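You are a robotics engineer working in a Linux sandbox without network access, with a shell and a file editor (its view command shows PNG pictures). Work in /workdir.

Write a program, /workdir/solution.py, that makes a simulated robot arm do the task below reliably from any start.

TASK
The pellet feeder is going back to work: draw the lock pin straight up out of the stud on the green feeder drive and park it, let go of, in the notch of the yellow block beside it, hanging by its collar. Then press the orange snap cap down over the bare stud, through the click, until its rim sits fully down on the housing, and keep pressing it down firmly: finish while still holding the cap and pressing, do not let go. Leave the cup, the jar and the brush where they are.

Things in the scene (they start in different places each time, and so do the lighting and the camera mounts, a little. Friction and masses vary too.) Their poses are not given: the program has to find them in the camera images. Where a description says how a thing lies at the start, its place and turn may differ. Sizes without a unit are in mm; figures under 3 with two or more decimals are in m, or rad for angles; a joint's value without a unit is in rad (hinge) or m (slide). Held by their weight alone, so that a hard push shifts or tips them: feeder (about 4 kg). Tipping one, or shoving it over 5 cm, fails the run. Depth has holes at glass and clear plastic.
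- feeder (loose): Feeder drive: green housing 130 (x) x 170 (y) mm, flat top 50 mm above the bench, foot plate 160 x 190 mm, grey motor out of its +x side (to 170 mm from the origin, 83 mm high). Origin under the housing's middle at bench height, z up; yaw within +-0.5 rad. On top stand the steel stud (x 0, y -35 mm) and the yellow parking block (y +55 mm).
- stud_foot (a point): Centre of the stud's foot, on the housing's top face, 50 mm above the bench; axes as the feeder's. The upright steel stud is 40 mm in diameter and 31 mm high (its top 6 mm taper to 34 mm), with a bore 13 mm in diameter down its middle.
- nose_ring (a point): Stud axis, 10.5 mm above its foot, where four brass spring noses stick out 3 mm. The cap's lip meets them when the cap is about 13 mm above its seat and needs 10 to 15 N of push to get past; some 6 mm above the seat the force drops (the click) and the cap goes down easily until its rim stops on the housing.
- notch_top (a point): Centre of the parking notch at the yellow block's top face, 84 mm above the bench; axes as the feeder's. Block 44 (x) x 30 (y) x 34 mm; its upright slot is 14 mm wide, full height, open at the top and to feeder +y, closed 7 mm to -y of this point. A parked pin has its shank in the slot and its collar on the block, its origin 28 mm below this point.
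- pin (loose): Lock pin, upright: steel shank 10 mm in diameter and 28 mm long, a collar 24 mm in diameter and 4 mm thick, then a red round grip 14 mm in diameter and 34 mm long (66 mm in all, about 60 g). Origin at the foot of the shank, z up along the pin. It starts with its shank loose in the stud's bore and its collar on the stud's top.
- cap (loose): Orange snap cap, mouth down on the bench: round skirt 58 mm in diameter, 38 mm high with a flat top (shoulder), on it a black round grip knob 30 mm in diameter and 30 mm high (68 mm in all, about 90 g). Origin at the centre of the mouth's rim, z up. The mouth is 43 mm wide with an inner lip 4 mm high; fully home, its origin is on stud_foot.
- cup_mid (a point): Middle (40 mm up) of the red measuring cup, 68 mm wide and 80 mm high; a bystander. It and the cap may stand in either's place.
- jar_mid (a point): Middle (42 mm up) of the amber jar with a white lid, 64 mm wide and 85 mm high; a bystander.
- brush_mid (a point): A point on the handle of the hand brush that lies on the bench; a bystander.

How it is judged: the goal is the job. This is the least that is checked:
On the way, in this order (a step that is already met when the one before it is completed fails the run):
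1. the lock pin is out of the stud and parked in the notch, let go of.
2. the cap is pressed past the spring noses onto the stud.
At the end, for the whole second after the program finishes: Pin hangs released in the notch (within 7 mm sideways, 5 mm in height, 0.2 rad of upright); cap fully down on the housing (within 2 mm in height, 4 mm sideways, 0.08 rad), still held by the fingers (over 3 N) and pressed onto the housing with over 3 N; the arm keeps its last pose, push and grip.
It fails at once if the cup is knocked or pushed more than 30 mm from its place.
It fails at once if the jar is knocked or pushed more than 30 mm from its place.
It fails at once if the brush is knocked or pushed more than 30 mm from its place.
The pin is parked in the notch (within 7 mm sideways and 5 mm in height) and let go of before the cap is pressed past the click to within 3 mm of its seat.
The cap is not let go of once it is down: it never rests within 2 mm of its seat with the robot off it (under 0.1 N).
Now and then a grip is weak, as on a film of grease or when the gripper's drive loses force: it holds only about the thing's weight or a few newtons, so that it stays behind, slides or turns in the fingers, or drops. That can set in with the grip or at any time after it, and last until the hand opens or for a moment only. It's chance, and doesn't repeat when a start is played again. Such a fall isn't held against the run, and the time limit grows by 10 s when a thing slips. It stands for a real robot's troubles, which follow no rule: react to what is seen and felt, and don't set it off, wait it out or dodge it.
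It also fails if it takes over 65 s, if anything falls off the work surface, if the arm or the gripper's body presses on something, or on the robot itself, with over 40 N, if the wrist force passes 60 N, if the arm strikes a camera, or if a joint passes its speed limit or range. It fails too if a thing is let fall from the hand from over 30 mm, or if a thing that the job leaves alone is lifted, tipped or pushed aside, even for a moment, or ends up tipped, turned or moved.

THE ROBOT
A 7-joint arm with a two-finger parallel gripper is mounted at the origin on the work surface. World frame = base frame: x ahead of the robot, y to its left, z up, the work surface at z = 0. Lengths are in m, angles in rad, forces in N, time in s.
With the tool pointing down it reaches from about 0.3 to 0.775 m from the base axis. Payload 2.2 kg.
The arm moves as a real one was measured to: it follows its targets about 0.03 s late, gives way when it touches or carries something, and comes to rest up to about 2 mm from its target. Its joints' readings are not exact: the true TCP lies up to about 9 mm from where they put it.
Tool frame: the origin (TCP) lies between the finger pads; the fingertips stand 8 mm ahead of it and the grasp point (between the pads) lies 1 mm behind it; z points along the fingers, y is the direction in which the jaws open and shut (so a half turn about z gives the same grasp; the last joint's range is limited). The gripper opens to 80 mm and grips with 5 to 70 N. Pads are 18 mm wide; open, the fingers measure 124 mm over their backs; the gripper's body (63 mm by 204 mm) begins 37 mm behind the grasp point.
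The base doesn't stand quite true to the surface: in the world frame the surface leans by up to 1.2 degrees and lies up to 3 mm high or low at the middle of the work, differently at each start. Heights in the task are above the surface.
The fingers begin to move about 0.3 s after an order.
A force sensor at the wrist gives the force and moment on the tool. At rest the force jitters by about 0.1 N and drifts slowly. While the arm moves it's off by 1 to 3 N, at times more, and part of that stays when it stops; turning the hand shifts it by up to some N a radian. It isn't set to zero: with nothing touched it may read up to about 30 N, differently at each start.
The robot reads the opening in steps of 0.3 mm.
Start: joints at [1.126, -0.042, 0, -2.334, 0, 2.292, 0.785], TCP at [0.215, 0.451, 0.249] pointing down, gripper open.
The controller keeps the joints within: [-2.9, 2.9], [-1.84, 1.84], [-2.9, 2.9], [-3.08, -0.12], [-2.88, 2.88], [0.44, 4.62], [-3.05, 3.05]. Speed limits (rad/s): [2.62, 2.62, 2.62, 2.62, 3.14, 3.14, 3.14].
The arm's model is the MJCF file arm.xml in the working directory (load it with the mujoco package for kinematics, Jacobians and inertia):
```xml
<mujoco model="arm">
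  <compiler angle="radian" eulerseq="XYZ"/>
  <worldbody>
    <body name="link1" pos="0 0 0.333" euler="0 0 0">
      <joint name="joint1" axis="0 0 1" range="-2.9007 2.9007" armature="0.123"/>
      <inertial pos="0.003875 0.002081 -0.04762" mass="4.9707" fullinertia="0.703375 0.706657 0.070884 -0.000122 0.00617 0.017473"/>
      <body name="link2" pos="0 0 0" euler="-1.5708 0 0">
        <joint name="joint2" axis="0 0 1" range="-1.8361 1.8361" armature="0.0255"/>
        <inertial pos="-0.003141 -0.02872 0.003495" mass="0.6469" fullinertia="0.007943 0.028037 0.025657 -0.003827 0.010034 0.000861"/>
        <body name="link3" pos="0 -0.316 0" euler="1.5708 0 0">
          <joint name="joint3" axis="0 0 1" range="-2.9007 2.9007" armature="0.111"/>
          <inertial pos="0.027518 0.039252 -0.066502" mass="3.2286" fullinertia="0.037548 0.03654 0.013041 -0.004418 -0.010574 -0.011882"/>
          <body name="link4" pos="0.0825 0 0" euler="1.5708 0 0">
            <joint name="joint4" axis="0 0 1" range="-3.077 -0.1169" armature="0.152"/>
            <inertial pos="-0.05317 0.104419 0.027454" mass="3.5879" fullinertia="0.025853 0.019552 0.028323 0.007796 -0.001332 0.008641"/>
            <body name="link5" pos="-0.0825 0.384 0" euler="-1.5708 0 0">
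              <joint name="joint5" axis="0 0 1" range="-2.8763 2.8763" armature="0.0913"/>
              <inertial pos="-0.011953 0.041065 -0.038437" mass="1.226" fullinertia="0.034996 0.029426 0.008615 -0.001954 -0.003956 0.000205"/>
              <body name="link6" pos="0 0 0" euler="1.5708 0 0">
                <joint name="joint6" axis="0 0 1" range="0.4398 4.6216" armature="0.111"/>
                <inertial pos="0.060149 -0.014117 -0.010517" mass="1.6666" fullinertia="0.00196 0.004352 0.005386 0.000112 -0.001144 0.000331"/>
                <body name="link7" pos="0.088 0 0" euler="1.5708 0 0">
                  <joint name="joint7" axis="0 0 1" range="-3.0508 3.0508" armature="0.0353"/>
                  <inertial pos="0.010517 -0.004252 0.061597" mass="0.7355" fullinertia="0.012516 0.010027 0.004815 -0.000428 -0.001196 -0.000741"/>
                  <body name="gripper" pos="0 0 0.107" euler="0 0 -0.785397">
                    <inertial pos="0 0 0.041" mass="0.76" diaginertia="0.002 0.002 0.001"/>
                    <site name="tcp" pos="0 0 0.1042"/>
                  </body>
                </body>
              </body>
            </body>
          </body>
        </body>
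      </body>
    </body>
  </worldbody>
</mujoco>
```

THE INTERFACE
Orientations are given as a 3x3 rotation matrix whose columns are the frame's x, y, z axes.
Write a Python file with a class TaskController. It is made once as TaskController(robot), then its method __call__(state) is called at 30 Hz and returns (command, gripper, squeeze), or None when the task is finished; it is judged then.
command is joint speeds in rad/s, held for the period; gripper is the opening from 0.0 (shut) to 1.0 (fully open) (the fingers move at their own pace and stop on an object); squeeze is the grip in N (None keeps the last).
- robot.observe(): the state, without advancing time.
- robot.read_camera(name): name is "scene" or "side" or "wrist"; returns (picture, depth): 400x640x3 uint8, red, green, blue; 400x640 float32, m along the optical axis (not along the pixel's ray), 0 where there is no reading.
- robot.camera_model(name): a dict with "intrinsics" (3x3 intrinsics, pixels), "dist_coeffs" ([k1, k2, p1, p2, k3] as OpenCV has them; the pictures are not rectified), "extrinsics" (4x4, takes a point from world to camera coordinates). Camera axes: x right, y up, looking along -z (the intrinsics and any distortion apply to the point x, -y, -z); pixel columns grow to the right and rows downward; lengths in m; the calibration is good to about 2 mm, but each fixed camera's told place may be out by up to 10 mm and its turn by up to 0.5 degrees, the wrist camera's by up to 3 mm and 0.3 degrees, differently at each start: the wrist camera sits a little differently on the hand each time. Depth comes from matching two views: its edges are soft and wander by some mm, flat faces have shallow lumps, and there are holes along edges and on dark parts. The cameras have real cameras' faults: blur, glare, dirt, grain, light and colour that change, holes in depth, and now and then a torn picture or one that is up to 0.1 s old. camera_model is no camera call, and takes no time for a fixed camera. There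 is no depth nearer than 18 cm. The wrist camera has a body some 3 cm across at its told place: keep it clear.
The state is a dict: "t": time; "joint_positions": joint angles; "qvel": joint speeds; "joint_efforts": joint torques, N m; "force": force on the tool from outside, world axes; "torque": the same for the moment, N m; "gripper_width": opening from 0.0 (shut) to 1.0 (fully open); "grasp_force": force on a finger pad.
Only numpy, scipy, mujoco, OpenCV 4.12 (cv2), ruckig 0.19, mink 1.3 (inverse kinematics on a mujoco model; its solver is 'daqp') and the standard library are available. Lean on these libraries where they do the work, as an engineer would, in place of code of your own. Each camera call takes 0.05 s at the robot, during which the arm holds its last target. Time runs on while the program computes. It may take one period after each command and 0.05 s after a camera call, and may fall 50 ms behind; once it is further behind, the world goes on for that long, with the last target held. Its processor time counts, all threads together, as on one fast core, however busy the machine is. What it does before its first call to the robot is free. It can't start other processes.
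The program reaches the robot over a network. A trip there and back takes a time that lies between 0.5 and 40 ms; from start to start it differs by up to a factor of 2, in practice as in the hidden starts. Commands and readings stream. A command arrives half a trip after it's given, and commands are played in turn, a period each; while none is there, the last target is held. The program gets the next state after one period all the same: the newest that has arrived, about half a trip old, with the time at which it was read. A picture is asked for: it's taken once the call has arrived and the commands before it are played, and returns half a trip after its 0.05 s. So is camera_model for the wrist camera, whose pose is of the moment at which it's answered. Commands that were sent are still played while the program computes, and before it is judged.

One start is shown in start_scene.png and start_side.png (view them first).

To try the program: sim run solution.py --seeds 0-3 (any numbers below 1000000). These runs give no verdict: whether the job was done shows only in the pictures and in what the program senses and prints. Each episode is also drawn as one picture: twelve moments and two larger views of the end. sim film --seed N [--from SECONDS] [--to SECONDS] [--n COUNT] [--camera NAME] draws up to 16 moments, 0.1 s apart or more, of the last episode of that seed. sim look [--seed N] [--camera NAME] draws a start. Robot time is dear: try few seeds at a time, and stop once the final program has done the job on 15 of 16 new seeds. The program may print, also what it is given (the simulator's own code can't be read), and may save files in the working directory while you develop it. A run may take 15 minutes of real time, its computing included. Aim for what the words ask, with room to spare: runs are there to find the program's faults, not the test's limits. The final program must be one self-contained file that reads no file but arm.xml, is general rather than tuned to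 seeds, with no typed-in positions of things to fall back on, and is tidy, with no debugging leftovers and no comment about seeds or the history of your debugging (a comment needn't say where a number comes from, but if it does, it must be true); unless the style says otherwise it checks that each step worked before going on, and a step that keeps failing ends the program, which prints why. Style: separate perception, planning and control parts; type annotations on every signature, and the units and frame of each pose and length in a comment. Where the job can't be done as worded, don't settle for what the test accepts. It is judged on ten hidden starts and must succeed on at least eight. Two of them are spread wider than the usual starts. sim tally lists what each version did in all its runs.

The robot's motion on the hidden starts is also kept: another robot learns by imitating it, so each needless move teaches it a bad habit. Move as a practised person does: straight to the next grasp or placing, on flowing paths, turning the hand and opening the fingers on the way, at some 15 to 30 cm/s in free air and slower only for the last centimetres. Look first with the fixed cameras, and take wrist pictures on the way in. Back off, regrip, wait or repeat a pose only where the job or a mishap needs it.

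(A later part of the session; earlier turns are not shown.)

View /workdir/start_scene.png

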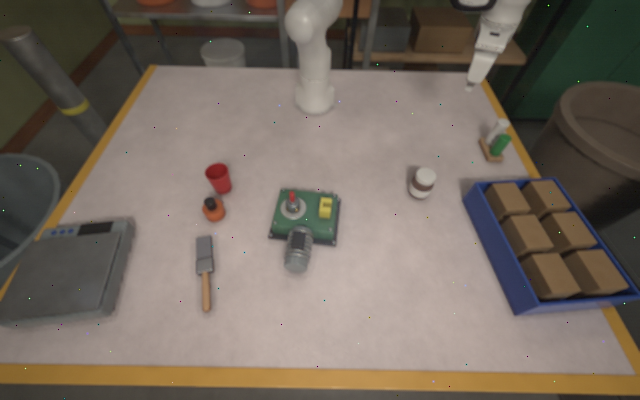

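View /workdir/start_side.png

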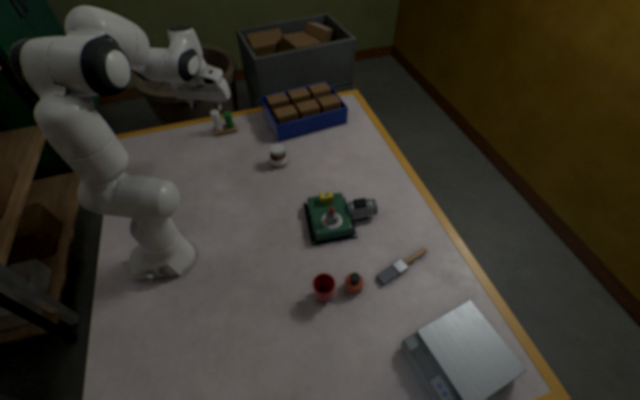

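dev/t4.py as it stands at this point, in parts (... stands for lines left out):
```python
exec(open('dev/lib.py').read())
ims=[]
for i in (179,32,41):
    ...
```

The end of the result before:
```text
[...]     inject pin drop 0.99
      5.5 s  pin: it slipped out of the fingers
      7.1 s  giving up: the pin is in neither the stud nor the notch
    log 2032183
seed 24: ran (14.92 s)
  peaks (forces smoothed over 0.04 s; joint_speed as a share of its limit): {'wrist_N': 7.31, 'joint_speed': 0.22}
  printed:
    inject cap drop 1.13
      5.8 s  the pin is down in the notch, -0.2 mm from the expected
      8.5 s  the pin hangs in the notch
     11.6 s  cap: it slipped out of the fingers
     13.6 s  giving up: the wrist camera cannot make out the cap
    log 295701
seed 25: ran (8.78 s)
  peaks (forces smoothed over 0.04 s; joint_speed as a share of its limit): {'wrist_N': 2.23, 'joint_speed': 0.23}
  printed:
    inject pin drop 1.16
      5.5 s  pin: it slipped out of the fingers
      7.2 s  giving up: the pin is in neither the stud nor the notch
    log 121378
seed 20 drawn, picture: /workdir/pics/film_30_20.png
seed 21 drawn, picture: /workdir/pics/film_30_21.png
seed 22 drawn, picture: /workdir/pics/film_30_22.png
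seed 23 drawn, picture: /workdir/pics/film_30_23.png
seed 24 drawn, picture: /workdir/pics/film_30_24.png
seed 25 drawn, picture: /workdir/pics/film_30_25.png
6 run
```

```bash
cd /workdir; python dev/plot.py 977243; python - <<'E'
import cv2,numpy as np
ims=[cv2.imread(f'pics/film_30_{i}.png') for i in (20,21,23,24,25)]
cv2.imwrite('pics/b.png',np.vstack([np.hstack([im[450:675,600:1200].repeat(2,0).repeat(2,1)[:,600:],im[675:]]) for im in ims]))
E
python dev/dump.py 977243 5.6 7 2
```

View /workdir/pics/b.png

```text
5.64 park_pin/transfer_pin/lower p [-0.1 91.3 87.1] err [-0.1 -0.8  3.9] F [ 0.0 -0.3  0.3] w 13.4 g 19.1
5.71 park_pin/transfer_pin/lower p [-0.1 91.4 83.3] err [-0.1 -0.9  3.2] F [-0.1  0.3  0.0] w 13.4 g 19.1
5.78 park_pin/transfer_pin/lower p [ 0.2 91.7 79.5] err [ 0.2 -0.7  2.3] F [ 1.1 -0.2 -0.5] w 13.4 g 19.1
5.84 park_pin/transfer_pin/lower p [ 0.3 91.8 76.1] err [ 0.3 -0.7  2.0] F [ 0.6 -0.8 -0.4] w 13.4 g 19.1
5.91 park_pin/transfer_pin/lower p [ 0.3 91.8 73.5] err [ 0.4 -0.7  2.3] F [ 0.1 -0.5 -0.2] w 13.4 g 19.1
5.97 park_pin/transfer_pin/lower p [ 0.3 91.9 71.0] err [ 0.5 -0.6  2.8] F [-0.4 -0.5 -0.2] w 13.4 g 19.1
6.04 park_pin/transfer_pin/lower p [ 0.3 92.0 68.2] err [ 0.6 -0.6  3.1] F [-0.2 -0.9  0.1] w 13.4 g 19.1
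6.11 park_pin/transfer_pin/lower p [ 0.2 92.0 65.1] err [ 0.5 -0.6  2.9] F [-0.6 -0.3  0.4] w 13.4 g 19.1
6.17 park_pin/transfer_pin/lower p [ 0.1 92.1 61.9] err [ 0.5 -0.5  2.7] F [-0.8 -0.1  0.0] w 13.4 g 19.1
6.24 park_pin/transfer_pin/lower p [ 0.1 92.1 58.7] err [ 0.5 -0.5  2.6] F [-0.7 -0.4  0.2] w 13.4 g 19.1
6.31 park_pin/transfer_pin/lower p [ 0.0 92.1 55.8] err [ 0.5 -0.5  2.6] F [-0.4 -0.7 -0.3] w 13.4 g 19.1
6.38 park_pin/transfer_pin/lower p [-0.0 92.1 52.9] err [ 0.4 -0.5  2.7] F [-0.1 -0.3 -0.2] w 13.4 g 19.1
6.44 park_pin/transfer_pin/lower p [ 0.0 92.2 50.4] err [ 0.5 -0.3  3.3] F [-0.6 -0.6  1.9] w 13.4 g 19.1
6.51 park_pin/transfer_pin/open p [ 0.1 92.3 48.5] err [ 0.6 -0.3  1.1] F [ 0.2 -0.8  2.1] w 13.4 g 19.1
6.58 park_pin/transfer_pin/open p [ 0.3 92.4 48.3] err [ 0.7 -0.2  0.0] F [ 0.1 -0.3  1.4] w 13.1 g 30.0
6.64 park_pin/transfer_pin/open p [ 0.3 92.4 48.3] err [ 0.7 -0.1 -0.6] F [-0.1 -0.4  1.2] w 13.1 g 30.0
6.71 park_pin/transfer_pin/open p [ 0.3 92.4 48.3] err [ 0.7 -0.1 -0.6] F [ 0.1 -0.5  0.9] w 13.1 g 30.0
6.78 park_pin/transfer_pin/open p [ 0.3 92.4 48.3] err [ 0.8 -0.1 -0.6] F [-0.3 -0.3  0.5] w 13.1 g 30.0
6.84 park_pin/transfer_pin/open p [ 0.3 92.4 48.3] err [ 0.7 -0.1 -0.6] F [-0.1 -0.2  0.1] w 16.6 g 0.0
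6.91 park_pin/transfer_pin/move p [ 0.3 92.4 48.3] err [ 0.7 -0.2 -0.6] F [ 0.1 -0.3  0.3] w 22.3 g 0.0
6.97 park_pin/transfer_pin/move p [ 0.3 92.4 48.3] err [ 0.7 -0.1 -1.3] F [-0.1 -0.3  0.2] w 28.7 g 0.0
```

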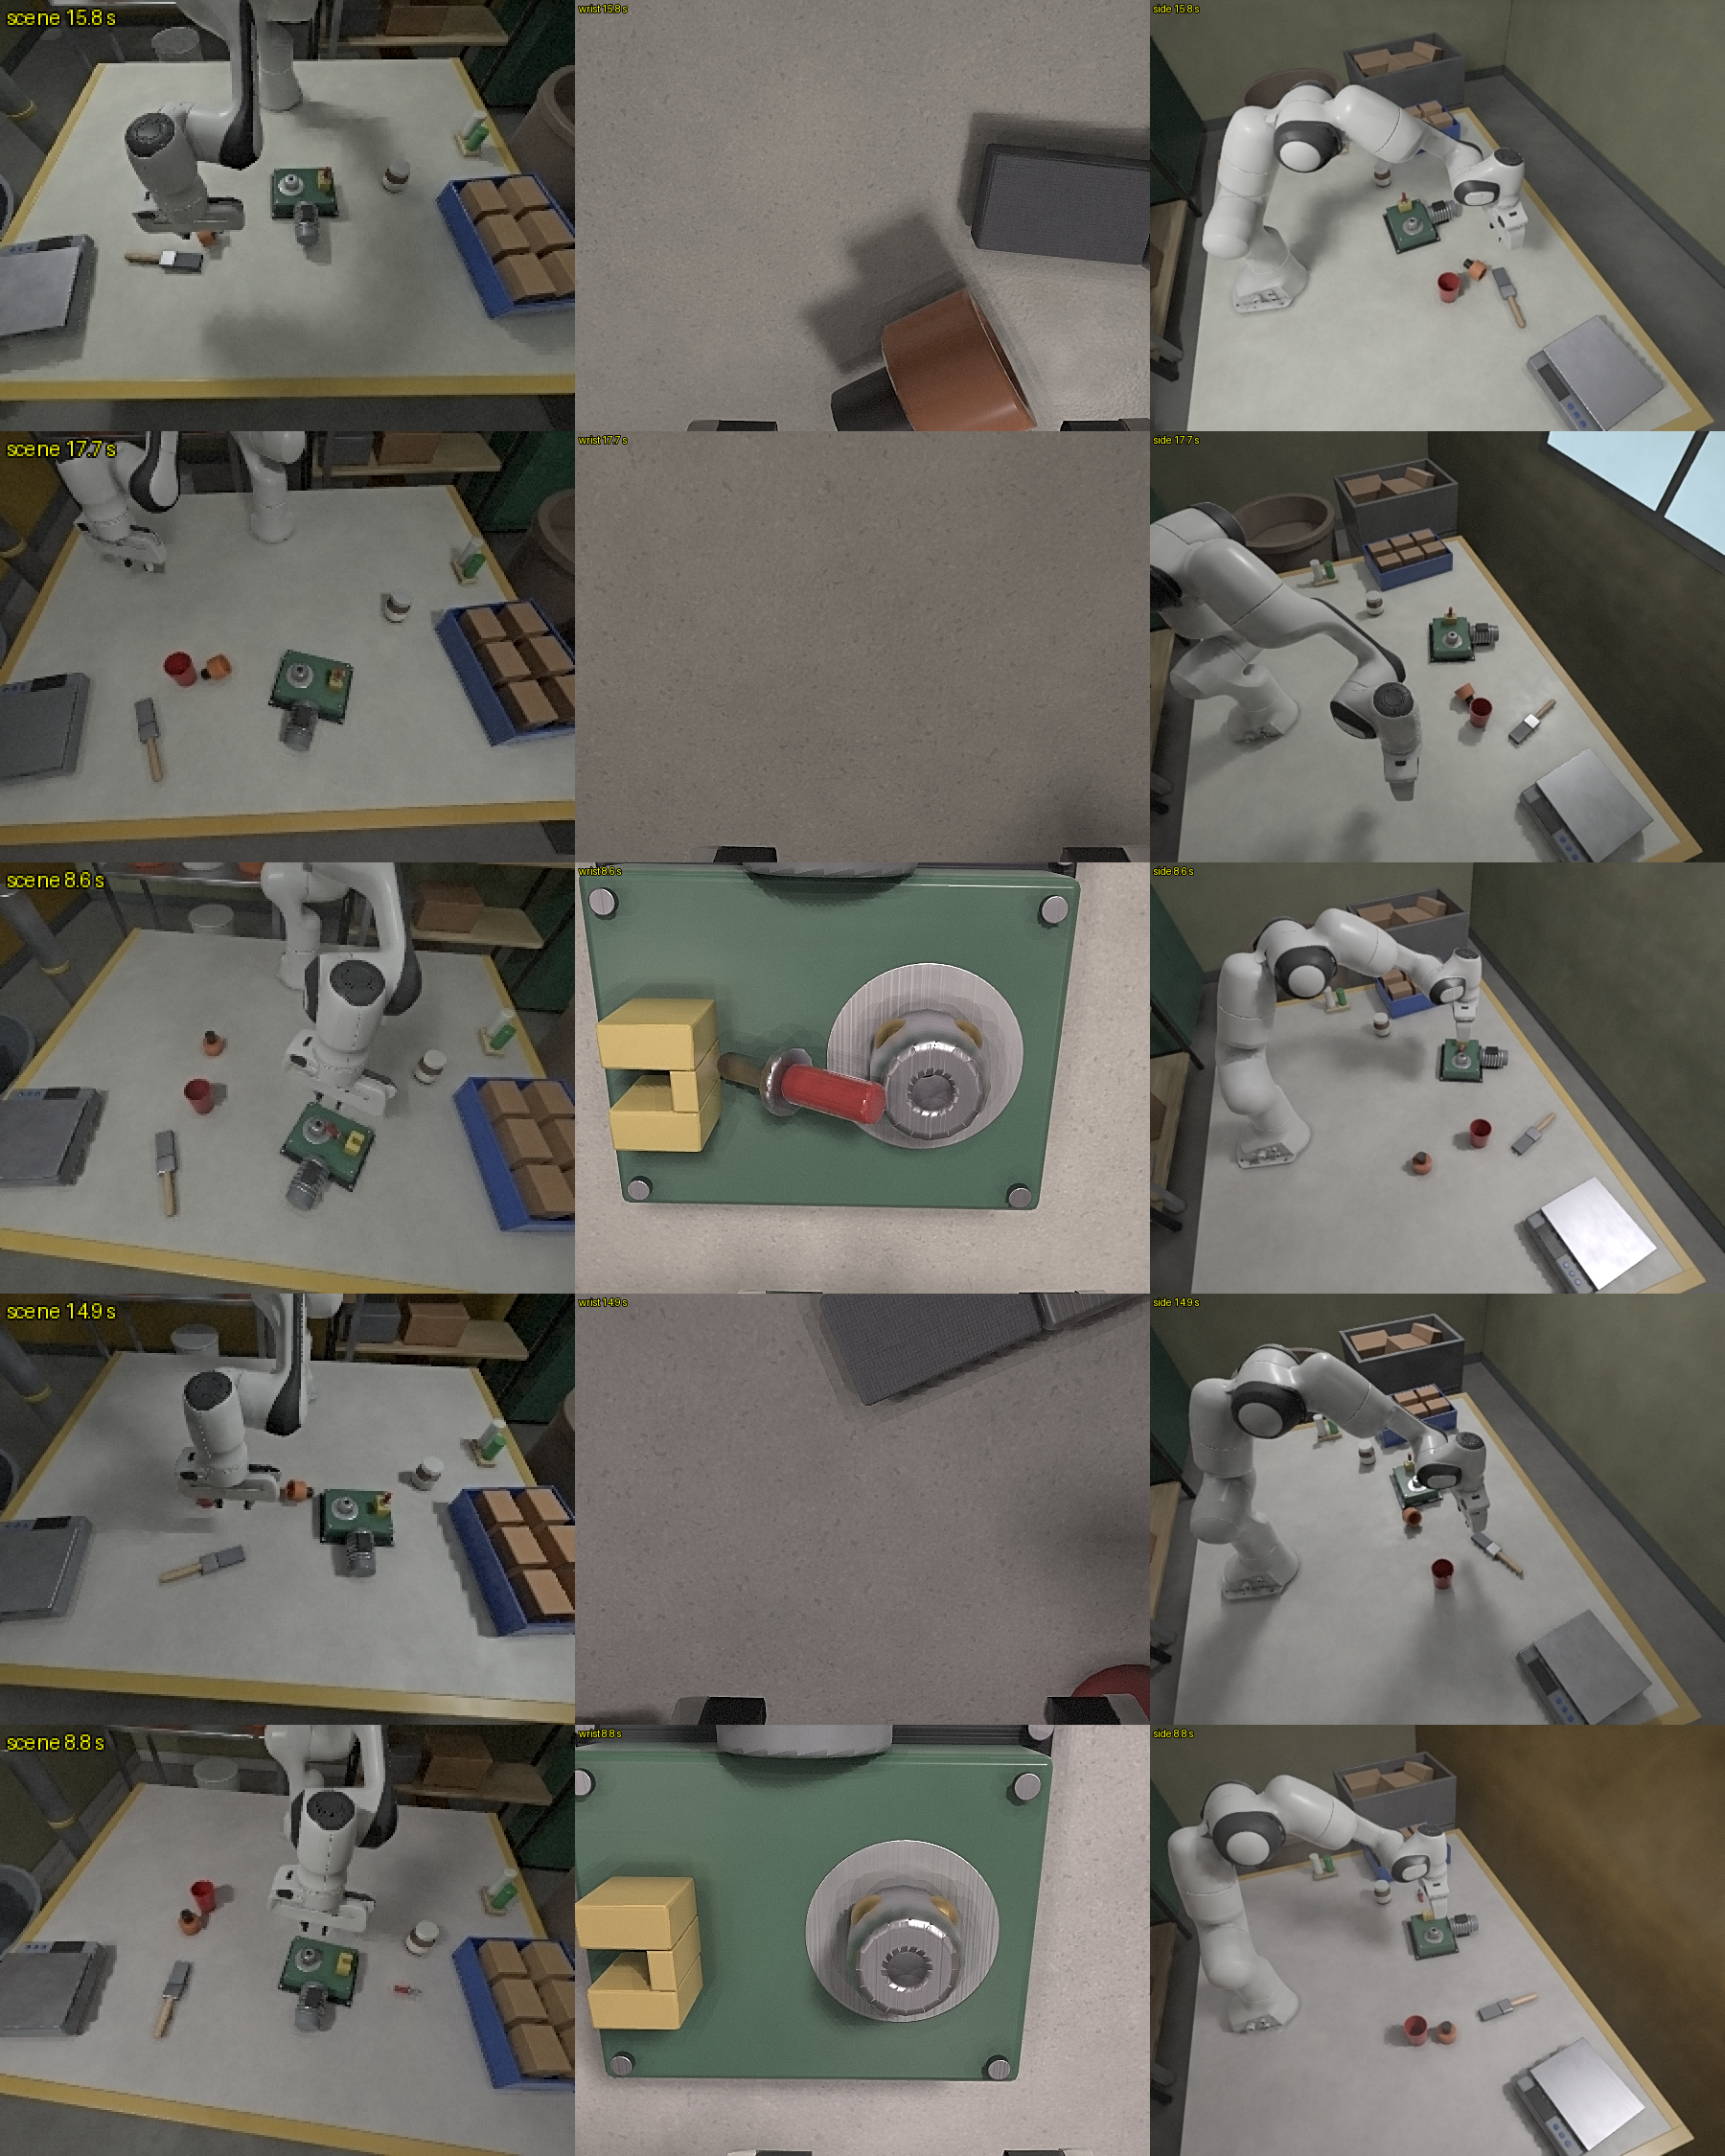

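```bash
cd /workdir; python - <<'E'
s=open('dev/a_head.py').read()
s=s.replace("from scipy.spatial.transform","from scipy.optimize import least_squares\nfrom scipy.spatial import cKDTree\nfrom scipy.spatial.transform")
s=s.replace("from typing import Any, Callable, Generator, Optional","from typing import Any, Callable, Generator, Iterator, Optional")
a=s.index("# Gripper, m");b=s.index("class TaskFailure")
s=s[:a]+'''# Gripper, m, in the tool frame.
FULL_OPENING = 0.080
FINGERTIP = 0.008  # ahead of the TCP
FINGER_HALF_WIDTH, FINGER_THICKNESS = 0.010, 0.022
BODY_HALF_SIZE = (0.032, 0.102)


@dataclass(frozen=True)
class Thing:
    """A round thing to be handled: its shape, its colour and how it is taken from above."""

    name: str
    parts: tuple[tuple[float, float, float], ...]  # cylinders: radius, bottom, top (m); coloured first
    hues: tuple[float, float]  # degrees, of the coloured part
    grasp_height: float  # m, of the TCP above the origin
    width: float  # m, of the part that is gripped
    opening: float  # m, of the jaws on the way in and out
    squeeze: float  # N
    rights_itself: float  # rad: it is safe to let go of it standing at this tilt


# The fingertips stop 6 mm short of the pin's collar and of the cap's shoulder.
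PIN = Thing("pin", ((GRIP_RADIUS, COLLAR_TOP, PIN_LENGTH), (COLLAR_RADIUS, SHANK_LENGTH, COLLAR_TOP),
                    (SHANK_RADIUS, 0.0, SHANK_LENGTH)),
            (-25.0, 12.0), COLLAR_TOP + FINGERTIP + 0.006, 2 * GRIP_RADIUS, 0.034, 50.0, 0.0)
CAP = Thing("cap", ((SKIRT_RADIUS, 0.0, SKIRT_HEIGHT), (KNOB_RADIUS, SKIRT_HEIGHT, CAP_HEIGHT)),
            (8.0, 36.0), SKIRT_HEIGHT + FINGERTIP + 0.006, 2 * KNOB_RADIUS, 0.050, 60.0, 0.3)


'''+s[b:]
s=s.replace('''    """A step cannot be done; the text says why."""
''','''    """A step cannot be done; the text says why."""


class Mishap(Exception):
    """A step went wrong in a way that another try may mend; the text says how."""
''')
s=s.replace('''    def turned(self''','''    def raised(self, z: float) -> Pose:
        """This frame moved along its parent's z axis (m)."""
        return Pose(self.position + [0.0, 0.0, z], self.axes)

    def turned(self''')
open('dev/a_head.py','w').write(s)

s=open('dev/b_perc.py').read()
s=s.replace('''def fit_plane(''','''def has_colour_of(thing: Thing, colours: Array) -> Array:
    """Which colours could be those of the thing's coloured part."""
    hue, saturation, _ = cv2.cvtColor(np.float32(colours)[None], cv2.COLOR_RGB2HSV)[0].T
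    return between((hue + 180.0) % 360.0 - 180.0, *thing.hues) & (saturation > 0.3)


def fit_plane(''',1)
a=s.index("    def obstacles(self");b=s.index("def cylinder")
s=s[:a]+'''    def find_strays(self, thing: Thing, known: Array) -> list[Array]:
        """World points (m) where the thing's colour shows away from the `known` points."""
        radius, bottom, top = thing.parts[0]
        coloured = has_colour_of(thing, self.colours) & between(self.points[:, 2], 0.004, 0.16)
        patches = [self.bench.apply(patch) for patch in
                   clusters(self.points[coloured], 0.005, int(2e4 * radius * (top - bottom)) + 2)]
        tree = cKDTree(known)
        return [patch.mean(axis=0) for patch in patches
                if np.median(tree.query(patch)[0]) > 0.012
                and np.ptp(patch[:, :2], axis=0).max() < 2.0 * radius + top - bottom + 0.01]

    def obstacles(self) -> Array:
        """World points (m) on top of all that stands on the bench, less the specks."""
        tall = self.points[self.points[:, 2] > 0.011]
        tall = tall[np.argsort(-tall[:, 2])]
        _, first, counts = np.unique(np.rint(tall[:, :2] / 0.006).astype(int) @ [1000, 1],
                                     return_index=True, return_counts=True)
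        return self.bench.apply(tall[first[counts >= 2]])


'''+s[b:]
s=s.rstrip('\n')+'''


def surface_distance(parts: tuple[tuple[float, float, float], ...], origin: Array, axis: Array,
                     points: Array) -> Array:
    """How far (m) points lie outside a stack of cylinders about `axis`; negative inside."""
    along = (points - origin) @ axis
    out = np.linalg.norm(points - origin - along[:, None] * axis, axis=1)
    return np.min([np.maximum(out - radius, np.abs(along - (bottom + top) / 2) - (top - bottom) / 2)
                   for radius, bottom, top in parts], axis=0)


def fit_cylinders(parts: tuple[tuple[float, float, float], ...], origin: Array, axis: Array,
                  points: Array) -> tuple[float, Array, Array]:
    """Move a stack of cylinders onto points; returns the share that fits, its origin and axis."""
    points = points[::max(1, len(points) // 250)]

    def residuals(values: Array) -> Array:
        length = np.linalg.norm(values[3:])
        return np.append(surface_distance(parts, values[:3], values[3:] / length, points),
                         length - 0.03)

    fit = least_squares(residuals, np.append(origin, 0.03 * axis), loss="soft_l1", f_scale=0.001,
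                        x_scale=0.01, max_nfev=25)
    return float(np.mean(np.abs(fit.fun) < 0.0018)), fit.x[:3], fit.x[3:] / np.linalg.norm(fit.x[3:])


@dataclass(frozen=True)
class Sighting:
    """A thing at any tilt, with its x axis pointing downhill, and the world points (m) round it."""

    pose: Pose
    clutter: Array


def locate_fallen(shot: Shot, thing: Thing) -> Optional[Sighting]:
    """Find the thing anywhere in a wrist picture, however it lies, from its depth."""
    points, colours = shot.cloud(2)
    coloured = has_colour_of(thing, colours)
    radius, bottom, top = thing.parts[0]
    middle = (bottom + top) / 2
    starts = [np.array([0.0, 0.0, 1.0])] + [np.array([np.cos(angle), np.sin(angle), 0.0])
                                            for angle in np.arange(6) * np.pi / 6]
    for patch in clusters(points[coloured], 0.003, int(4e5 * radius * (top - bottom)))[:4]:
        centre = patch.mean(axis=0)
        if np.percentile(np.linalg.norm(patch - centre, axis=1), 90) > radius + (top - bottom) / 2:
            continue
        away = centre - shot.camera.position
        centre = centre + 0.6 * radius * away / np.linalg.norm(away)
        centred = ((radius, bottom - middle, top - middle),)
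        share, centre, axis = max((fit_cylinders(centred, centre, start, patch) for start in starts),
                                  key=lambda fit: fit[0])
        # The uncoloured parts tell which end is which.
        near = np.linalg.norm(points - centre, axis=1) < 0.065
        plain = points[near & ~coloured]
        if share < 0.55 or len(plain) < 100:
            continue
        hits = [np.abs(surface_distance(thing.parts[1:], centre - middle * end, end, plain)) < 0.002
                for end in (axis, -axis)]
        darkness = [count_in_front(shot, thing, centre - middle * end, end) for end in (axis, -axis)]
        best = int(np.argmax(darkness))
        if darkness[best] < 0.4:
            continue
        axis = axis * (1 - 2 * best)
        _, origin, axis = fit_cylinders(thing.parts, centre - middle * axis, axis,
                                        np.vstack([patch, plain[hits[best]]]))
        side = np.cross([0.0, 0.0, 1.0], axis) + [0.0, 1e-9, 0.0]
        side /= np.linalg.norm(side)
        clutter = points[surface_distance(thing.parts, origin, axis, points) > 0.005]
        return Sighting(Pose(origin, np.column_stack([np.cross(side, axis), side, axis])), clutter[::3])
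    return None


'''
s=s.replace('''        darkness = [count_in_front(shot, thing, centre - middle * end, end) for end in (axis, -axis)]
        best = int(np.argmax(darkness))
        if darkness[best] < 0.4:
            continue
''','''        best = int(hits[1].sum() > hits[0].sum())
        if hits[best].sum() < 0.05 * len(patch):
            continue
''')
s=s.replace('''        plain = points[near & ~coloured]
        if share < 0.55 or len(plain) < 100:
            continue
''','''        plain = points[near & ~coloured]
        if share < 0.55 or len(plain) < 100:
            continue
        level = np.bincount(((plain[:, 2] - plain[:, 2].min()) / 0.003).astype(int)).argmax()
        plain = plain[np.abs(plain[:, 2] - plain[:, 2].min() - 0.003 * (level + 0.5)) > 0.004]
''').replace("# The uncoloured parts tell which end is which.","# The uncoloured parts, once the level it lies on is left out, tell which end is which.")
open('dev/b_perc.py','w').write(s)

s=open('dev/c_plan.py').read()
s=s.replace('''        self.length = max(float(np.linalg.norm(self.shift)), 1e-4)  # m
        angle = max(float(np.linalg.norm(self.turn)), 1e-4)
''','''        angle = max(float(np.linalg.norm(self.turn)), 1e-4)
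        # In m; a turn counts as the way that the ends of the gripper's body go.
        self.length = max(float(np.linalg.norm(self.shift)), 0.1 * angle, 1e-4)
''')
a=s.index("def choose_grasp_yaw")
s=s[:a]+'''def face_for_grasp(thing: Thing, pose: Pose, obstacles: Array, yaw: float) -> Pose:
    """An upright thing's frame, turned as near to `yaw` (rad) as leaves the hand room to take it.

    `obstacles` are world points (m).
    """
    near = obstacles[within(obstacles, pose.position, 0.16)]
    near = near[pose.local(near)[:, 2] > thing.grasp_height - FINGERTIP - 0.005]
    finger_size = (FINGER_HALF_WIDTH, thing.opening / 2 + FINGER_THICKNESS)

    def cost(turn: float) -> float:
        local = Pose(pose.position, axes_from(pose.up, yaw + turn)).local(near)
        finger_gap, body_gap = (
            np.linalg.norm(np.maximum(np.abs(points[:, :2]) - size, 0.0), axis=1).min(initial=1.0)
            for points, size in ((local, finger_size),
                                 (local[local[:, 2] > thing.grasp_height + 0.015], BODY_HALF_SIZE)))
        return abs(turn) + 300.0 * max(0.018 - finger_gap, 0.0) + 150.0 * max(0.012 - body_gap, 0.0)

    turn = min(np.linspace(-np.pi / 2, np.pi / 2, 31), key=cost)
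    return Pose(pose.position, axes_from(pose.up, yaw + turn))


def carry_height(start: Array, end: Pose, radius: float, obstacles: Array) -> float:
    """The height (m) in `end` of the tallest obstacle within `radius` (m) of the way from `start`."""
    local, way = end.local(obstacles), end.local(start)[:2]
    share = np.clip(local[:, :2] @ way / max(way @ way, 1e-9), 0.0, 1.0)
    beside = np.linalg.norm(local[:, :2] - share[:, None] * way, axis=1) < radius
    return float(local[beside, 2].max(initial=0.0))


def free_spots(bench: Pose, obstacles: Array, near: Array) -> list[Pose]:
    """Clear places on the bench in easy reach, x pointing away from the base, nearest first."""
    tree, spots = cKDTree(obstacles[:, :2]), []
    for reach in (0.40, 0.47, 0.54, 0.61):
        for bearing in np.arange(-0.75, 0.76, 0.125):
            flat = reach * np.array([np.cos(bearing), np.sin(bearing), 0.0])
            if tree.query(flat[:2])[0] > 0.09:
                spots.append(Pose(bench.apply(bench.local(flat) * [1.0, 1.0, 0.0]),
                                  axes_from(bench.up, bearing)))
    return sorted(spots, key=lambda spot: float(np.linalg.norm(spot.position - near)))


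def hand_collides(tool: Pose, opening: float, obstacles: Array, bench: Pose) -> bool:
    """Whether the hand, with a margin, would touch the bench or world points (m)."""
    half = opening / 2
    boxes = np.array([  # lowest and highest corner, m, tool frame
        [[-0.011, -half - 0.014, -0.012], [0.011, half + 0.014, FINGERTIP + 0.001]],  # fingertips
        [[-0.014, -half - 0.025, -0.038], [0.014, half + 0.025, -0.012]],  # fingers
        [[-0.038, -0.110, -0.110], [0.038, 0.110, -0.033]],  # body
        [[0.057, -0.035, -0.110], [0.107, 0.015, -0.060]],  # camera
        [[-0.062, -0.062, -0.280], [0.062, 0.062, -0.110]]])  # wrist
    lowest = np.min(boxes[1:] * (bench.up @ tool.axes), axis=1).sum(axis=1)
    if bench.local(tool.position)[2] + lowest.min() < 0.0:
        return True
    local = tool.local(obstacles)
    return sum(((local > low) & (local < high)).all(axis=1).sum() for low, high in boxes) >= 4


SWING_HEIGHT = 0.19  # m above the bench: a tilted hand can turn here, over everything on it
STEEPEST_SET_DOWN = np.radians(77.0)  # from pointing down; beyond it the wrist nears the bench


def fallen_grasps(thing: Thing, pose: Pose) -> Iterator[tuple[Pose, float]]:
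    """Tool poses that grip a fallen thing, best first, each with its angle (rad) to the thing's axis.

    The angle is infinite where the camera would end up under the hand if the thing were stood up.
    """
    for flip in (0.0, np.pi):
        for angle in np.radians([0, 20, 40, 55, 65, 71, 77, 85, 93, 100]):
            frame = pose.shifted(z=thing.grasp_height + 0.005).turned("y", -angle) @ TOOL_DOWN
            if frame.up[2] < -0.7:
                for short in (0.0, 0.003, 0.0055):
                    yield frame.shifted(z=-short).turned("z", flip), np.inf if flip else angle


def set_down_poses(thing: Thing, pose: Pose, angle: float, spot: Pose) -> Iterator[Pose]:
    """Poses for a fallen thing on `spot`: standing if the grasp's `angle` (rad) allows, else lying."""
    outline = np.vstack([cylinder(*part) for part in thing.parts])
    tilt = max(angle - STEEPEST_SET_DOWN, 0.0)
    if tilt > thing.rights_itself + 1e-6:
        tilt = float(np.arccos(pose.up[2]))
    # The hand leans across the arm's plane, which keeps the wrist highest.
    for heading in np.radians([90, -90, 60, -60]):
        placed = spot.turned("z", heading).turned("y", tilt)
        yield placed.raised(-float(spot.local(placed.apply(outline))[:, 2].min()))


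@dataclass(frozen=True)
class Regrasp:
    """Tool poses that take a fallen thing and set it down in a better pose."""

    reach: list[Pose]  # high over it, short of it, on it
    carry: list[Pose]  # up, across, down on the bench
    leave: list[Pose]  # back from it, up, over it
    place: Pose  # the thing's new pose


def plan_regrasp(thing: Thing, sighting: Sighting, obstacles: Array, bench: Pose,
                 can_follow: Callable[[list[Pose]], bool]) -> Optional[Regrasp]:
    """The first way to right a fallen thing that is clear of everything and that the arm can follow."""
    def aloft(tool: Pose) -> Pose:
        return tool.raised(SWING_HEIGHT - bench.local(tool.position)[2])

    pose = sighting.pose
    around = np.vstack([sighting.clutter, obstacles[~within(obstacles, pose.position, 0.07)]])
    spots = free_spots(bench, obstacles, pose.position)[:12]
    for pick, angle in fallen_grasps(thing, pose):
        short = pick.shifted(z=-0.035)
        reach = [aloft(short), short, pick]
        if (any(hand_collides(tool, thing.opening, around, bench)
                for tool in (pick, pick.shifted(z=-0.015), short, pick.raised(0.02), short.raised(0.04)))
                or not can_follow(reach)):
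            continue
        chances = 8
        for spot in spots:
            for place in set_down_poses(thing, pose, angle, spot):
                put = place @ pose.inverse() @ pick
                back = put.shifted(z=-0.045)
                if chances == 0 or any(hand_collides(tool, thing.opening + 0.02, obstacles, bench)
                                       for tool in (put, back)):
                    continue
                chances -= 1
                carry = [aloft(pick), aloft(put), put]
                leave = [back, aloft(back), hand_over(spot, SWING_HEIGHT)]
                if can_follow(reach + carry + leave):
                    return Regrasp(reach, carry, leave, place)
    return None


'''
open('dev/c_plan.py','w').write(s)

s=open('dev/d_ctrl.py').read()
s=s.replace('''class Mishap(Exception):
    """A step went wrong in a way that another try may mend; the text says how."""


''','')
s=s.replace("FINGER_DELAY = 0.3  # s from an order to the fingers' first motion\n","")
s=s.replace('''        self.places: deque''','''        self.grips: deque[float] = deque(maxlen=2)  # N, on a pad
        self.places: deque''')
s=s.replace('''        self.grip = float(state["grasp_force"])  # N
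''','''        self.grips.append(float(state["grasp_force"]))
''')
s=s.replace('''    @property
    def grip_is_weak(self) -> bool:
        return self.grip < 0.4 * self.squeeze
''','''    @property
    def grip(self) -> float:
        """The force on a finger pad, N."""
        return max(self.grips)

    @property
    def grip_is_weak(self) -> bool:
        return self.grip < 0.7 * self.squeeze
''')
s=s.replace('''    @property
    def force(self)''','''    def can_follow(self, route: list[Pose]) -> bool:
        """Whether the joints can take the tool through these poses, well inside their range."""
        joints, path = mink.Configuration(self.model, self.target.q), Path(self.path.goal)
        for goal in route:
            path.add(goal, 0.4)
            while path.legs:
                path.advance()
                wanted = path.pose()
                self.solve(joints, wanted)
                error = wanted.inverse() @ self.tool_at(joints.q)
                if (np.linalg.norm(error.position) > 0.002 or np.trace(error.axes) < 2.999
                        or joints.q[3] > -0.4 or joints.q[5] < 0.9
                        or self.data.body("link6").xpos[2] < 0.12):
                    return False
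        return True

    @property
    def force(self)''')
a=s.index("    def close(self");b=s.index("    def open(self")
s=s[:a]+'''    def close(self, thing: Thing) -> Steps:
        """Grip the thing, which is between the fingers."""
        self.opening, self.squeeze, touching = 0.0, thing.squeeze, 0
        for _ in range(45):
            touching += self.grip > 1.0 and abs(self.width - thing.width) < 0.003
            if touching >= (4 if self.grip_is_weak else 1):
                self.held_width = thing.width
                return
            if self.width < thing.width - 0.004:
                break
            yield
        raise Mishap("the fingers did not close on it")

'''+s[b:]
a=s.index("    def relax(self");b=s.index("    def push_step")
s=s[:a]+'''    def relax(self, up: Array) -> None:
        """Take out the push that the arm gives against the direction `up`."""
        goal = self.path.goal
        sag = float((self.tool.position - goal.position) @ up)
        self.path.add(Pose(goal.position + max(sag - 0.0005, 0.0) * up, goal.axes), 0.05)

    def withdraw(self, lift: float) -> Steps:
        """Go straight up by `lift` (m) from where the tool is, out of any contact."""
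        yield from self.stop()
        self.path.add(Pose(self.tool.position, self.path.goal.axes).raised(lift), 0.18)
        while self.path.distance_left() > 0.1 * lift + 1e-4:
            yield

'''+s[b:]
s=s.replace('''        self.path.brake()
        while self.path.legs:
            yield
''','''        """Come to rest."""
        if self.path.legs:
            self.path.brake()
        while self.path.legs:
            yield
''')
a=s.index("    def lower(self");b=s.index("    def press(self")
s=s[:a]+'''    def lower(self, line: Pose, floor: float, speed: float) -> Steps:
        """Go down `line` until something is touched or the TCP is at the height `floor` (m).

        It slows from `speed` (m/s) near the origin of `line`. Returns the TCP's last height (m).
        """
        rate, height = 0.0, float(self.tool_height(line))
        while self.force @ line.up < 4.0 and height > floor:
            rate = min(rate + 0.5 * PERIOD, speed, 0.018 + 6.0 * max(height - 0.004, 0.0))
            self.push_step(line, rate)
            yield
            self.check_held()
            height = self.tool_height(line)
        self.relax(line.up)
        return height

    def tool_height(self, frame: Pose) -> float:
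        """The TCP's z (m) in `frame`."""
        return float(frame.local(self.tool.position)[2])

'''.replace("float(self.tool_height(line))","self.tool_height(line)")+s[b:]
s=s.replace("height, push = float(line.local(self.tool.position)[2]), float","height, push = self.tool_height(line), float")
open('dev/d_ctrl.py','w').write(s)

s=open('dev/e_task.py').read()
a=s.index("TRIES = 5");b=s.index("class TaskController")
s=s[:a]+'''TRIES = 5
TRAVEL_SPEED, NEAR_SPEED, FEEL_SPEED = 0.28, 0.18, 0.05  # m/s
PRESS_FORCE = 23.0  # N: well over what the noses need, and the push that is held at the end
VIEW_HEIGHT = 0.15  # m, of the TCP over what a thing rests on, for a wrist picture of it

# Where to lower a thing (x, y in m, feeder axes, from its place): the aim first, then the places
# to try if it lands on an edge. The pin's aim is a little off the slot's closed end.
PIN_AIMS = 0.001 * np.array([(0, 2), (0, 4.5), (2.5, 4), (-2.5, 4), (5.5, 4), (-5.5, 4)])
CAP_AIMS = 0.001 * np.array([(0, 0), (0, 4), (0, -4), (5, 0), (-5, 0)])


'''+s[b:]
a=s.index("    def survey_bench")
s=s[:a]+'''    def survey_bench(self) -> None:
        """Find the feeder, the cap and what stands in the way, with a fixed camera."""
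        for name in ("scene", "side") * 3:
            survey = Survey(self.shoot(name))
            stud, cap = survey.find_stud(), survey.find_cap()
            if stud is not None and cap is not None:
                self.survey_camera, self.rough_stud, self.rough_cap = name, stud, cap
                points = survey.obstacles()
                pin = within(points, stud.position, 0.025) & (stud.local(points)[:, 2] > STUD_HEIGHT)
                # World points (m) on what stays in its place.
                self.obstacles = points[~pin & ~within(points, cap.position, SKIRT_RADIUS + 0.006)]
                return
        raise TaskFailure("the fixed cameras do not show the feeder and the cap")

    def view_feeder(self) -> Steps:
        """Go over the feeder and measure it."""
        for ahead, height in ((0.0, 0.135), (0.015, 0.17)):
            yield from self.arm.move(hand_over(self.rough_stud.shifted(ahead, 0.008), height),
                                     TRAVEL_SPEED)
            feeder = yield from self.look(lambda shot: locate_feeder(shot, self.rough_stud))
            if feeder is not None:
                self.feeder: Feeder = feeder
                self.bench = feeder.stud.shifted(z=-HOUSING_HEIGHT)
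                return
        raise TaskFailure("the wrist camera cannot make out the stud and the block")

    def search(self, thing: Thing, last_place: Array) -> Steps:
        """Find a thing that was last at `last_place` (m); returns a Sighting from above it."""
        def view(place: Array) -> Steps:
            floor = self.bench.local(place) * [1.0, 1.0, 0.0]
            if np.linalg.norm(floor[:2] - [0.0, -STUD_Y]) < 0.11:
                floor[2] = HOUSING_HEIGHT
            over = hand_over(self.bench.shifted(*floor), VIEW_HEIGHT + 0.01)
            if not self.arm.can_follow([over]):
                return None
            yield from self.arm.move(over, TRAVEL_SPEED)
            return (yield from self.look(lambda shot: locate_fallen(shot, thing)))

        strays = [place for name in ("scene", "side")
                  for place in Survey(self.shoot(name)).find_strays(thing, self.obstacles)
                  if thing is CAP or np.linalg.norm(place[:2] - self.rough_cap.position[:2]) > 0.04]
        strays.sort(key=lambda place: float(np.linalg.norm(place - last_place)))
        near = [place for place in strays if np.linalg.norm((place - last_place)[:2]) < 0.2]
        around = [last_place + [x, y, 0.0] for x, y in ((0, 0.13), (-0.11, 0), (0, -0.13), (0.11, 0))]
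        for place in near[:1] + [last_place] + (near[1:] + strays[len(near):])[:2] + around:
            sighting = yield from view(place)
            if sighting is None:
                continue
            middle = sighting.pose.apply([0.0, 0.0, 0.035])
            if np.linalg.norm((middle - place)[:2]) > 0.05:
                sighting = (yield from view(middle)) or sighting
            return sighting
        raise TaskFailure(f"the {thing.name} is nowhere to be seen")

    # ---- Handling ----

    def take(self, thing: Thing, pose: Pose, lift: float, speed: float, blend: float) -> Steps:
        """Grip an upright thing and lift it by `lift` (m), all but the last `blend` (m).

        Returns the tool's pose in the thing's frame.
        """
        arm, hand = self.arm, hand_over(pose, thing.grasp_height)
        yield from self.reach(thing, hand)
        for _ in range(TRIES):
            yield from arm.close(thing)
            tool_in_thing = pose.inverse() @ arm.tool
            if (yield from arm.move(hand.shifted(z=-lift), speed, blend, lambda: arm.grip_is_weak)):
                return tool_in_thing
            self.report(f"{thing.name}: the grip went weak; setting it down to grip again")
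            yield from arm.stop()
            yield from arm.lower(Pose(hand.position, pose.axes), 0.002, 0.10)
            yield from arm.open(thing.opening, thing.width + 0.010)
            yield from arm.move(hand, FEEL_SPEED, 0.002)
        raise TaskFailure(f"the grip on the {thing.name} keeps going weak")

    def reach(self, thing: Thing, hand: Pose) -> Steps:
        """Come down on a thing from above; ends just early enough for the fingers' delay."""
        arm = self.arm
        aside = np.linalg.norm(hand.local(arm.path.goal.position)[:2])
        turn = Rotation.from_matrix(hand.axes.T @ arm.path.goal.axes).magnitude()
        if aside > 0.035 or turn > 0.3:
            yield from arm.move(hand.raised(arm.path.goal.position[2] - hand.position[2]),
                                TRAVEL_SPEED, 0.015)
        yield from arm.move(hand.shifted(z=-0.008), NEAR_SPEED, 0.015)
        yield from arm.move(hand, 0.04, stop=lambda: arm.path.time_left() < 0.32)

    def clear_away(self, thing: Thing, mishap: Mishap) -> Steps:
        """After a mishap: get clear, with an empty hand. Returns the thing's likely place (m)."""
        arm = self.arm
        self.report(f"{thing.name}: {mishap}")
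        place = arm.tool.position
        if arm.held_width is None:
            arm.opening = thing.opening
            yield from arm.stop()
            yield from arm.open(thing.opening, min(arm.width + 0.01, thing.opening - 0.004))
        yield from arm.withdraw(max(VIEW_HEIGHT + 0.02 - arm.tool_height(self.bench), 0.02))
        spots = free_spots(self.bench, self.obstacles, place)
        if arm.held_width is None or not spots:
            return place
        hand = hand_over(spots[0], thing.grasp_height)
        try:
            yield from arm.move(hand_over(spots[0], SWING_HEIGHT), TRAVEL_SPEED, 0.02)
            yield from arm.move(hand.raised(0.03), NEAR_SPEED, 0.005)
            yield from arm.lower(Pose(hand.position, spots[0].axes), -0.01, FEEL_SPEED)
            yield from arm.open(thing.opening, thing.width + 0.010)
        except Mishap as another:
            if arm.held_width is not None:
                raise
            return (yield from self.clear_away(thing, another))
        yield from arm.withdraw(0.09)
        return spots[0].position

    def recover(self, thing: Thing, place: Array) -> Steps:
        """Find a thing that was last near `place` (m) and, if it fell over, stand it up.

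        Returns its upright pose, turned for a grasp.
        """
        for _ in range(TRIES):
            sighting = yield from self.search(thing, place)
            if sighting.pose.up @ self.bench.up > np.cos(0.17):
                middle = sighting.pose.apply([0.0, 0.0, 0.035])
                pose = face_for_grasp(thing, Pose(middle - 0.035 * self.bench.up, self.bench.axes),
                                      self.obstacles, self.bench.yaw)
                return (locate_pin if thing is PIN else fit_cap)(self.shot, pose) or pose
            self.report(f"{thing.name}: it has fallen over; standing it up")
            plan = plan_regrasp(thing, sighting, self.obstacles, self.bench, self.arm.can_follow)
            if plan is None:
                raise TaskFailure(f"the {thing.name} lies where the hand cannot get hold of it")
            try:
                yield from self.regrasp(thing, plan)
                place = plan.place.position
            except Mishap as mishap:
                place = yield from self.clear_away(thing, mishap)
        raise TaskFailure(f"the {thing.name} does not stay upright")

    def regrasp(self, thing: Thing, plan: Regrasp) -> Steps:
        """Carry out a plan that moves a fallen thing."""
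        arm = self.arm
        over, short, pick = plan.reach
        yield from arm.move(over, TRAVEL_SPEED, 0.02)
        yield from arm.move(short, NEAR_SPEED, 0.005)
        yield from arm.lower(pick @ TOOL_DOWN, 0.0015, FEEL_SPEED)
        yield from arm.close(thing)
        up, across, put = plan.carry
        yield from arm.move(up, NEAR_SPEED, 0.03)
        yield from arm.move(across, TRAVEL_SPEED, 0.015)
        yield from arm.move(put.raised(0.02), NEAR_SPEED, 0.005)
        yield from arm.lower(Pose(put.position, self.bench.axes), -0.015, FEEL_SPEED)
        yield from arm.open(thing.opening, thing.opening - 0.004)
        landed = arm.path.goal.position[2] - put.position[2]
        back, up, over = plan.leave
        yield from arm.move(back.raised(landed), NEAR_SPEED, 0.01)
        yield from arm.move(up, NEAR_SPEED, 0.02)
        yield from arm.move(over, TRAVEL_SPEED, 0.02)

    # ---- The pin ----

    def park_pin(self) -> Steps:
        """Get the pin into the notch; ends over the cap."""
        self.arm.opening = PIN.opening
        yield from self.view_feeder()
        notch = self.feeder.notch
        parked = notch.shifted(*PIN_AIMS[0], -SHANK_LENGTH)
        in_bore = self.feeder.stud.shifted(z=STUD_HEIGHT - SHANK_LENGTH)
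        pin, place = locate_pin(self.shot, in_bore), in_bore.position
        for _ in range(TRIES):
            if pin is None:
                pin = yield from self.recover(PIN, place)
            x, y, z = notch.local(pin.position)
            seen_parked = np.hypot(x, y) < 0.006 and abs(z + SHANK_LENGTH) < 0.004
            try:
                if not seen_parked:
                    yield from self.transfer_pin(pin)
            except Mishap as mishap:
                pin, place = None, (yield from self.clear_away(PIN, mishap))
                continue
            self.rough_cap = face_for_grasp(CAP, self.rough_cap, self.obstacles, notch.yaw)
            self.arm.opening = CAP.opening
            yield from self.arm.move(hand_over(self.rough_cap, VIEW_HEIGHT), TRAVEL_SPEED)
            if seen_parked or any(Survey(self.shoot(self.survey_camera)).shows_parked_pin(self.rough_stud)
                                  for _ in range(2)):
                self.report("the pin hangs in the notch")
                self.obstacles = np.vstack([self.obstacles, parked.apply(cylinder(*PIN.parts[0]))])
                return
            self.report("pin: it does not show in the notch; going back to look")
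            self.arm.opening = PIN.opening
            pin, place = None, notch.position
        raise TaskFailure("the pin does not get parked")

    def transfer_pin(self, pin: Pose) -> Steps:
        """Draw the pin straight up, hang it in the notch, let go and start upwards."""
        arm, notch = self.arm, self.feeder.notch
        over = 0.012  # m, of the pin's foot above the block
        if np.linalg.norm(self.feeder.stud.local(pin.position)[:2]) > 0.05:
            over += carry_height(pin.position, notch, 0.03, self.obstacles)
        tool_in_pin = yield from self.take(PIN, pin, over - notch.local(pin.position)[2], 0.15, 0.009)
        for aim in PIN_AIMS:
            hand = notch.shifted(*aim, -SHANK_LENGTH) @ tool_in_pin
            yield from arm.move(hand.shifted(z=-SHANK_LENGTH - over), NEAR_SPEED, 0.003)
            height = yield from arm.lower(Pose(hand.position, notch.axes), -0.002, FEEL_SPEED)
            if height < SHANK_LENGTH - 0.005:
                yield from arm.open(PIN.opening, PIN.width + 0.005)
                yield from arm.move(hand.shifted(z=-0.055), NEAR_SPEED, 0.022)
                return
            self.report("pin: its foot landed on the block")
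            over = height - SHANK_LENGTH + 0.004
            yield from arm.withdraw(0.004)
        raise Mishap("its foot does not find the slot")

    # ---- The cap ----

    def seat_cap(self) -> Steps:
        """Get the cap onto the stud, and end holding it and pressing it down."""
        cap = yield from self.look(lambda shot: locate_cap(shot, self.rough_cap))
        place = self.rough_cap.position
        for _ in range(TRIES):
            if cap is None:
                cap = yield from self.recover(CAP, place)
            try:
                line = yield from self.transfer_cap(cap)
            except Mishap as mishap:
                cap, place = None, (yield from self.clear_away(CAP, mishap))
                continue
            yield from self.hold_cap(line)
            return
        raise TaskFailure("the cap does not get seated")

    def transfer_cap(self, cap: Pose) -> Steps:
        """Take the cap and press it home; returns the TCP's place then, with the feeder's axes."""
        arm, stud = self.arm, self.feeder.stud
        x, y, z = stud.local(cap.position)
        if np.hypot(x, y) < 0.005 and z < STUD_HEIGHT - 0.008:  # it has dropped onto the noses
            yield from self.reach(CAP, hand_over(cap, CAP.grasp_height))
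            yield from arm.close(CAP)
            line = Pose(arm.tool.position - z * stud.up, stud.axes)
            if (yield from self.press_home(line)):
                return line
            raise Mishap("it does not go past the noses")
        over = 0.02 + max(STUD_HEIGHT, z,
                          carry_height(cap.position, stud, SKIRT_RADIUS + 0.02, self.obstacles))
        tool_in_cap = yield from self.take(CAP, cap, over - z, 0.25, min(0.04, (over - z) / 3))
        for aim in CAP_AIMS:
            hand = stud.shifted(*aim) @ tool_in_cap
            line = Pose(hand.position, stud.axes)
            yield from arm.move(hand.shifted(z=-over), TRAVEL_SPEED, 0.012)
            if (yield from self.press_home(line)):
                return line
            self.report("cap: it stopped short of its seat")
            lift = max(STUD_HEIGHT - arm.tool_height(line), 0.0) + 0.008
            over = arm.tool_height(line) + lift
            yield from arm.withdraw(lift)
        raise Mishap("it does not go over the stud")

    def press_home(self, line: Pose) -> Steps:
        """Press the cap down `line`, gently until it is over the stud; returns whether it is seated."""
        first, last = yield from self.arm.press(
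            line, lambda height: 10.0 if height > STUD_HEIGHT - 0.008 else PRESS_FORCE, FEEL_SPEED)
        # A cap that has slid down in the fingers is seated with the hand higher: the click tells.
        return last < 0.004 or (last < 0.015 and first - last > 0.009)

    def hold_cap(self, line: Pose) -> Steps:
        """Make sure of the last grip. A weak one is renewed with the fingertips on the shoulder."""
        arm = self.arm
        for _ in range(TRIES):
            if arm.grip > 12.0:
                self.report(f"the cap is seated ({1000 * arm.tool_height(line):+.1f} mm), held with "
                            f"{arm.grip:.0f} N and pressed with {arm.force @ line.up:.0f} N")
                return
            self.report("cap: the grip went weak; gripping again while pressing")
            yield from arm.press(line, lambda height: 10.0, FEEL_SPEED)
            yield from arm.open(CAP.width + 0.010, CAP.width + 0.007)
            yield from arm.close(CAP)
            yield from arm.press(line, lambda height: PRESS_FORCE, FEEL_SPEED)
        raise TaskFailure("the grip on the seated cap keeps going weak")
'''
s=s.replace("yield from self.fit_cap()","yield from self.seat_cap()")
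s=s.replace('''            found = find(self.shoot("wrist"))
''','''            self.shot = self.shoot("wrist")
            found = find(self.shot)
''').replace('''"""What `find` makes of a wrist picture; a spoilt picture is taken again."""''','''"""What `find` makes of a new wrist picture, `self.shot`; a spoilt one is taken again."""''')
open('dev/e_task.py','w').write(s)

s=open('dev/b_perc.py').read()
s=s.replace('''    return fit_standing(shot, WARM, cylinder(SKIRT_RADIUS, 0.0, SKIRT_HEIGHT), base.shifted(*centre))
''','''    return refine_cap(shot, base.shifted(*centre))
''').replace('''def locate_cap(''','''def refine_cap(shot: Shot, guess: Pose) -> Optional[Pose]:
    """The origin of the upright cap in a wrist picture, if it is within some mm of `guess`."""
    return fit_standing(shot, WARM, cylinder(*CAP.parts[0]), guess)


def locate_cap(''').replace("locate_pin","refine_pin").replace("cylinder(GRIP_RADIUS, COLLAR_TOP, PIN_LENGTH), guess","cylinder(*PIN.parts[0]), guess")
s=s.replace("the upright cap in a wrist picture, given it","the cap on the bench in a wrist picture, given it")
open('dev/b_perc.py','w').write(s)
s=open('dev/e_task.py').read().replace("locate_pin","refine_pin").replace("else fit_cap)","else refine_cap)").replace("def reach(self, thing: Thing, hand","def reach(self, hand").replace("self.reach(thing, hand)","self.reach(hand)").replace("self.reach(CAP, hand","self.reach(hand")
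open('dev/e_task.py','w').write(s)
E
sh dev/mk.sh; cat > dev/t5.py <<'E'
exec(open('dev/lib.py').read())
ims=[]
for f in sorted(glob.glob('data/r*.pkl')):
    i=f[6:-4];D=load(i);w=[s for s in D['shots'] if s['n']=='wrist']
    for k,s in enumerate(w[:3]):
        o=[]
        for th in (PIN,CAP):
            t=time.time();r=locate_fallen(s['shot'],th);t=time.time()-t
            o.append((th.name,r and (D['F'].stud.local(r.pose.position)*1e3,round(np.degrees(np.arccos(r.pose.up@D['F'].stud.up)),1)),round(t,2)))
        print(i,k,*[' '.join(map(str,x)) for x in o])
E
OMP_NUM_THREADS=1 python dev/t5.py 2>&1 | sed 's/np.float64//g;s/array//g'
```

```text
117 0 pin (([-0.9,  0.1,  7. ]), (0.9)) 0.15 cap None 0.01
117 1 pin (([-127.2, -181.1,   45.5]), (158.2)) 0.11 cap (([-117. , -181.7,  -52. ]), (0.1)) 0.07
121378 0 pin None 0.1 cap None 0.01
121378 1 pin None 0.0 cap None 0.01
121378 2 pin None 0.01 cap None 0.01
1691498 0 pin (([0.8, 0.3, 2.9]), (1.1)) 0.08 cap None 0.0
1691498 1 pin None 0.0 cap (([ 197.9, -197.2,  -47.7]), (0.4)) 0.08
1691498 2 pin None 0.0 cap (([ 148.4, -245.7,  -19.6]), (89.8)) 0.08
179 0 pin (([ 0.5, -0. ,  2.8]), (1.0)) 0.1 cap None 0.0
179 1 pin None 0.0 cap None 0.0
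179 2 pin None 0.0 cap (([ -50.3, -351.7,  -52.3]), (0.5)) 0.08
2032183 0 pin None 0.07 cap None 0.0
2032183 1 pin (([-2. , 73.7,  3. ]), (58.1)) 0.06 cap None 0.0
2032183 2 pin (([-2.1, 73.7,  3. ]), (58.2)) 0.06 cap None 0.0
295701 0 pin None 0.09 cap None 0.0
295701 1 pin None 0.08 cap (([  65.5, -265.2,  -50.1]), (0.2)) 0.07
295701 2 pin None 0.1 cap None 0.0
3 0 pin (([1.4, 1.2, 2.8]), (1.8)) 0.19 cap None 0.01
3 1 pin None 0.1 cap (([  27. , -206. ,  -51.1]), (0.5)) 0.08
32 0 pin (([ 0.7, -0.1,  2.7]), (0.9)) 0.1 cap None 0.0
32 1 pin None 0.01 cap None 0.01
32 2 pin None 0.01 cap (([  11.8, -220.9,  -50.9]), (0.8)) 0.12
39 0 pin None 0.08 cap None 0.0
39 1 pin None 0.09 cap (([   9.5, -439.1,  -54.5]), (0.6)) 0.07
41 0 pin (([ 0.8, -1.4,  2.9]), (1.6)) 0.07 cap None 0.0
41 1 pin None 0.0 cap None 0.0
41 2 pin (([  24.2, -227.7,   44.4]), (178.6)) 0.07 cap (([  15.7, -232.2,  -51.3]), (0.2)) 0.08
52 0 pin (([ 2.2, -1.6,  1.5]), (3.2)) 0.08 cap None 0.0
52 1 pin None 0.08 cap (([  52.2, -202.3,  -50.1]), (0.5)) 0.08
61 0 pin (([1.3, 0.3, 3. ]), (2.2)) 0.09 cap None 0.0
61 1 pin None 0.0 cap (([ -36. , -456.8,  -52.3]), (0.4)) 0.09
656315 0 pin (([ 0.7, -0.1,  3. ]), (1.1)) 0.08 cap None 0.0
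656315 1 pin None 0.0 cap (([  53.2, -300.2,  -51.4]), (0.3)) 0.09
656315 2 pin None 0.0 cap (([  54.2, -337. ,  -51.7]), (0.5)) 0.08
79 0 pin (([ 1.5, -0.6,  2.6]), (1.5)) 0.09 cap None 0.0
79 1 pin (([ 139.6, -171.8,   50.8]), (178.1)) 0.08 cap (([ 132.4, -172.3,  -49.1]), (0.6)) 0.07
977243 0 pin (([ 1.4, -0.4,  2.8]), (1.4)) 0.08 cap None 0.0
977243 1 pin None 0.0 cap (([-153.9, -480.8,  -55.5]), (0.7)) 0.08
977243 2 pin None 0.0 cap None 0.0
98 0 pin None 0.07 cap None 0.0
98 1 pin None 0.0 cap (([-252.5, -160.8,  -51.5]), (0.5)) 0.08
```

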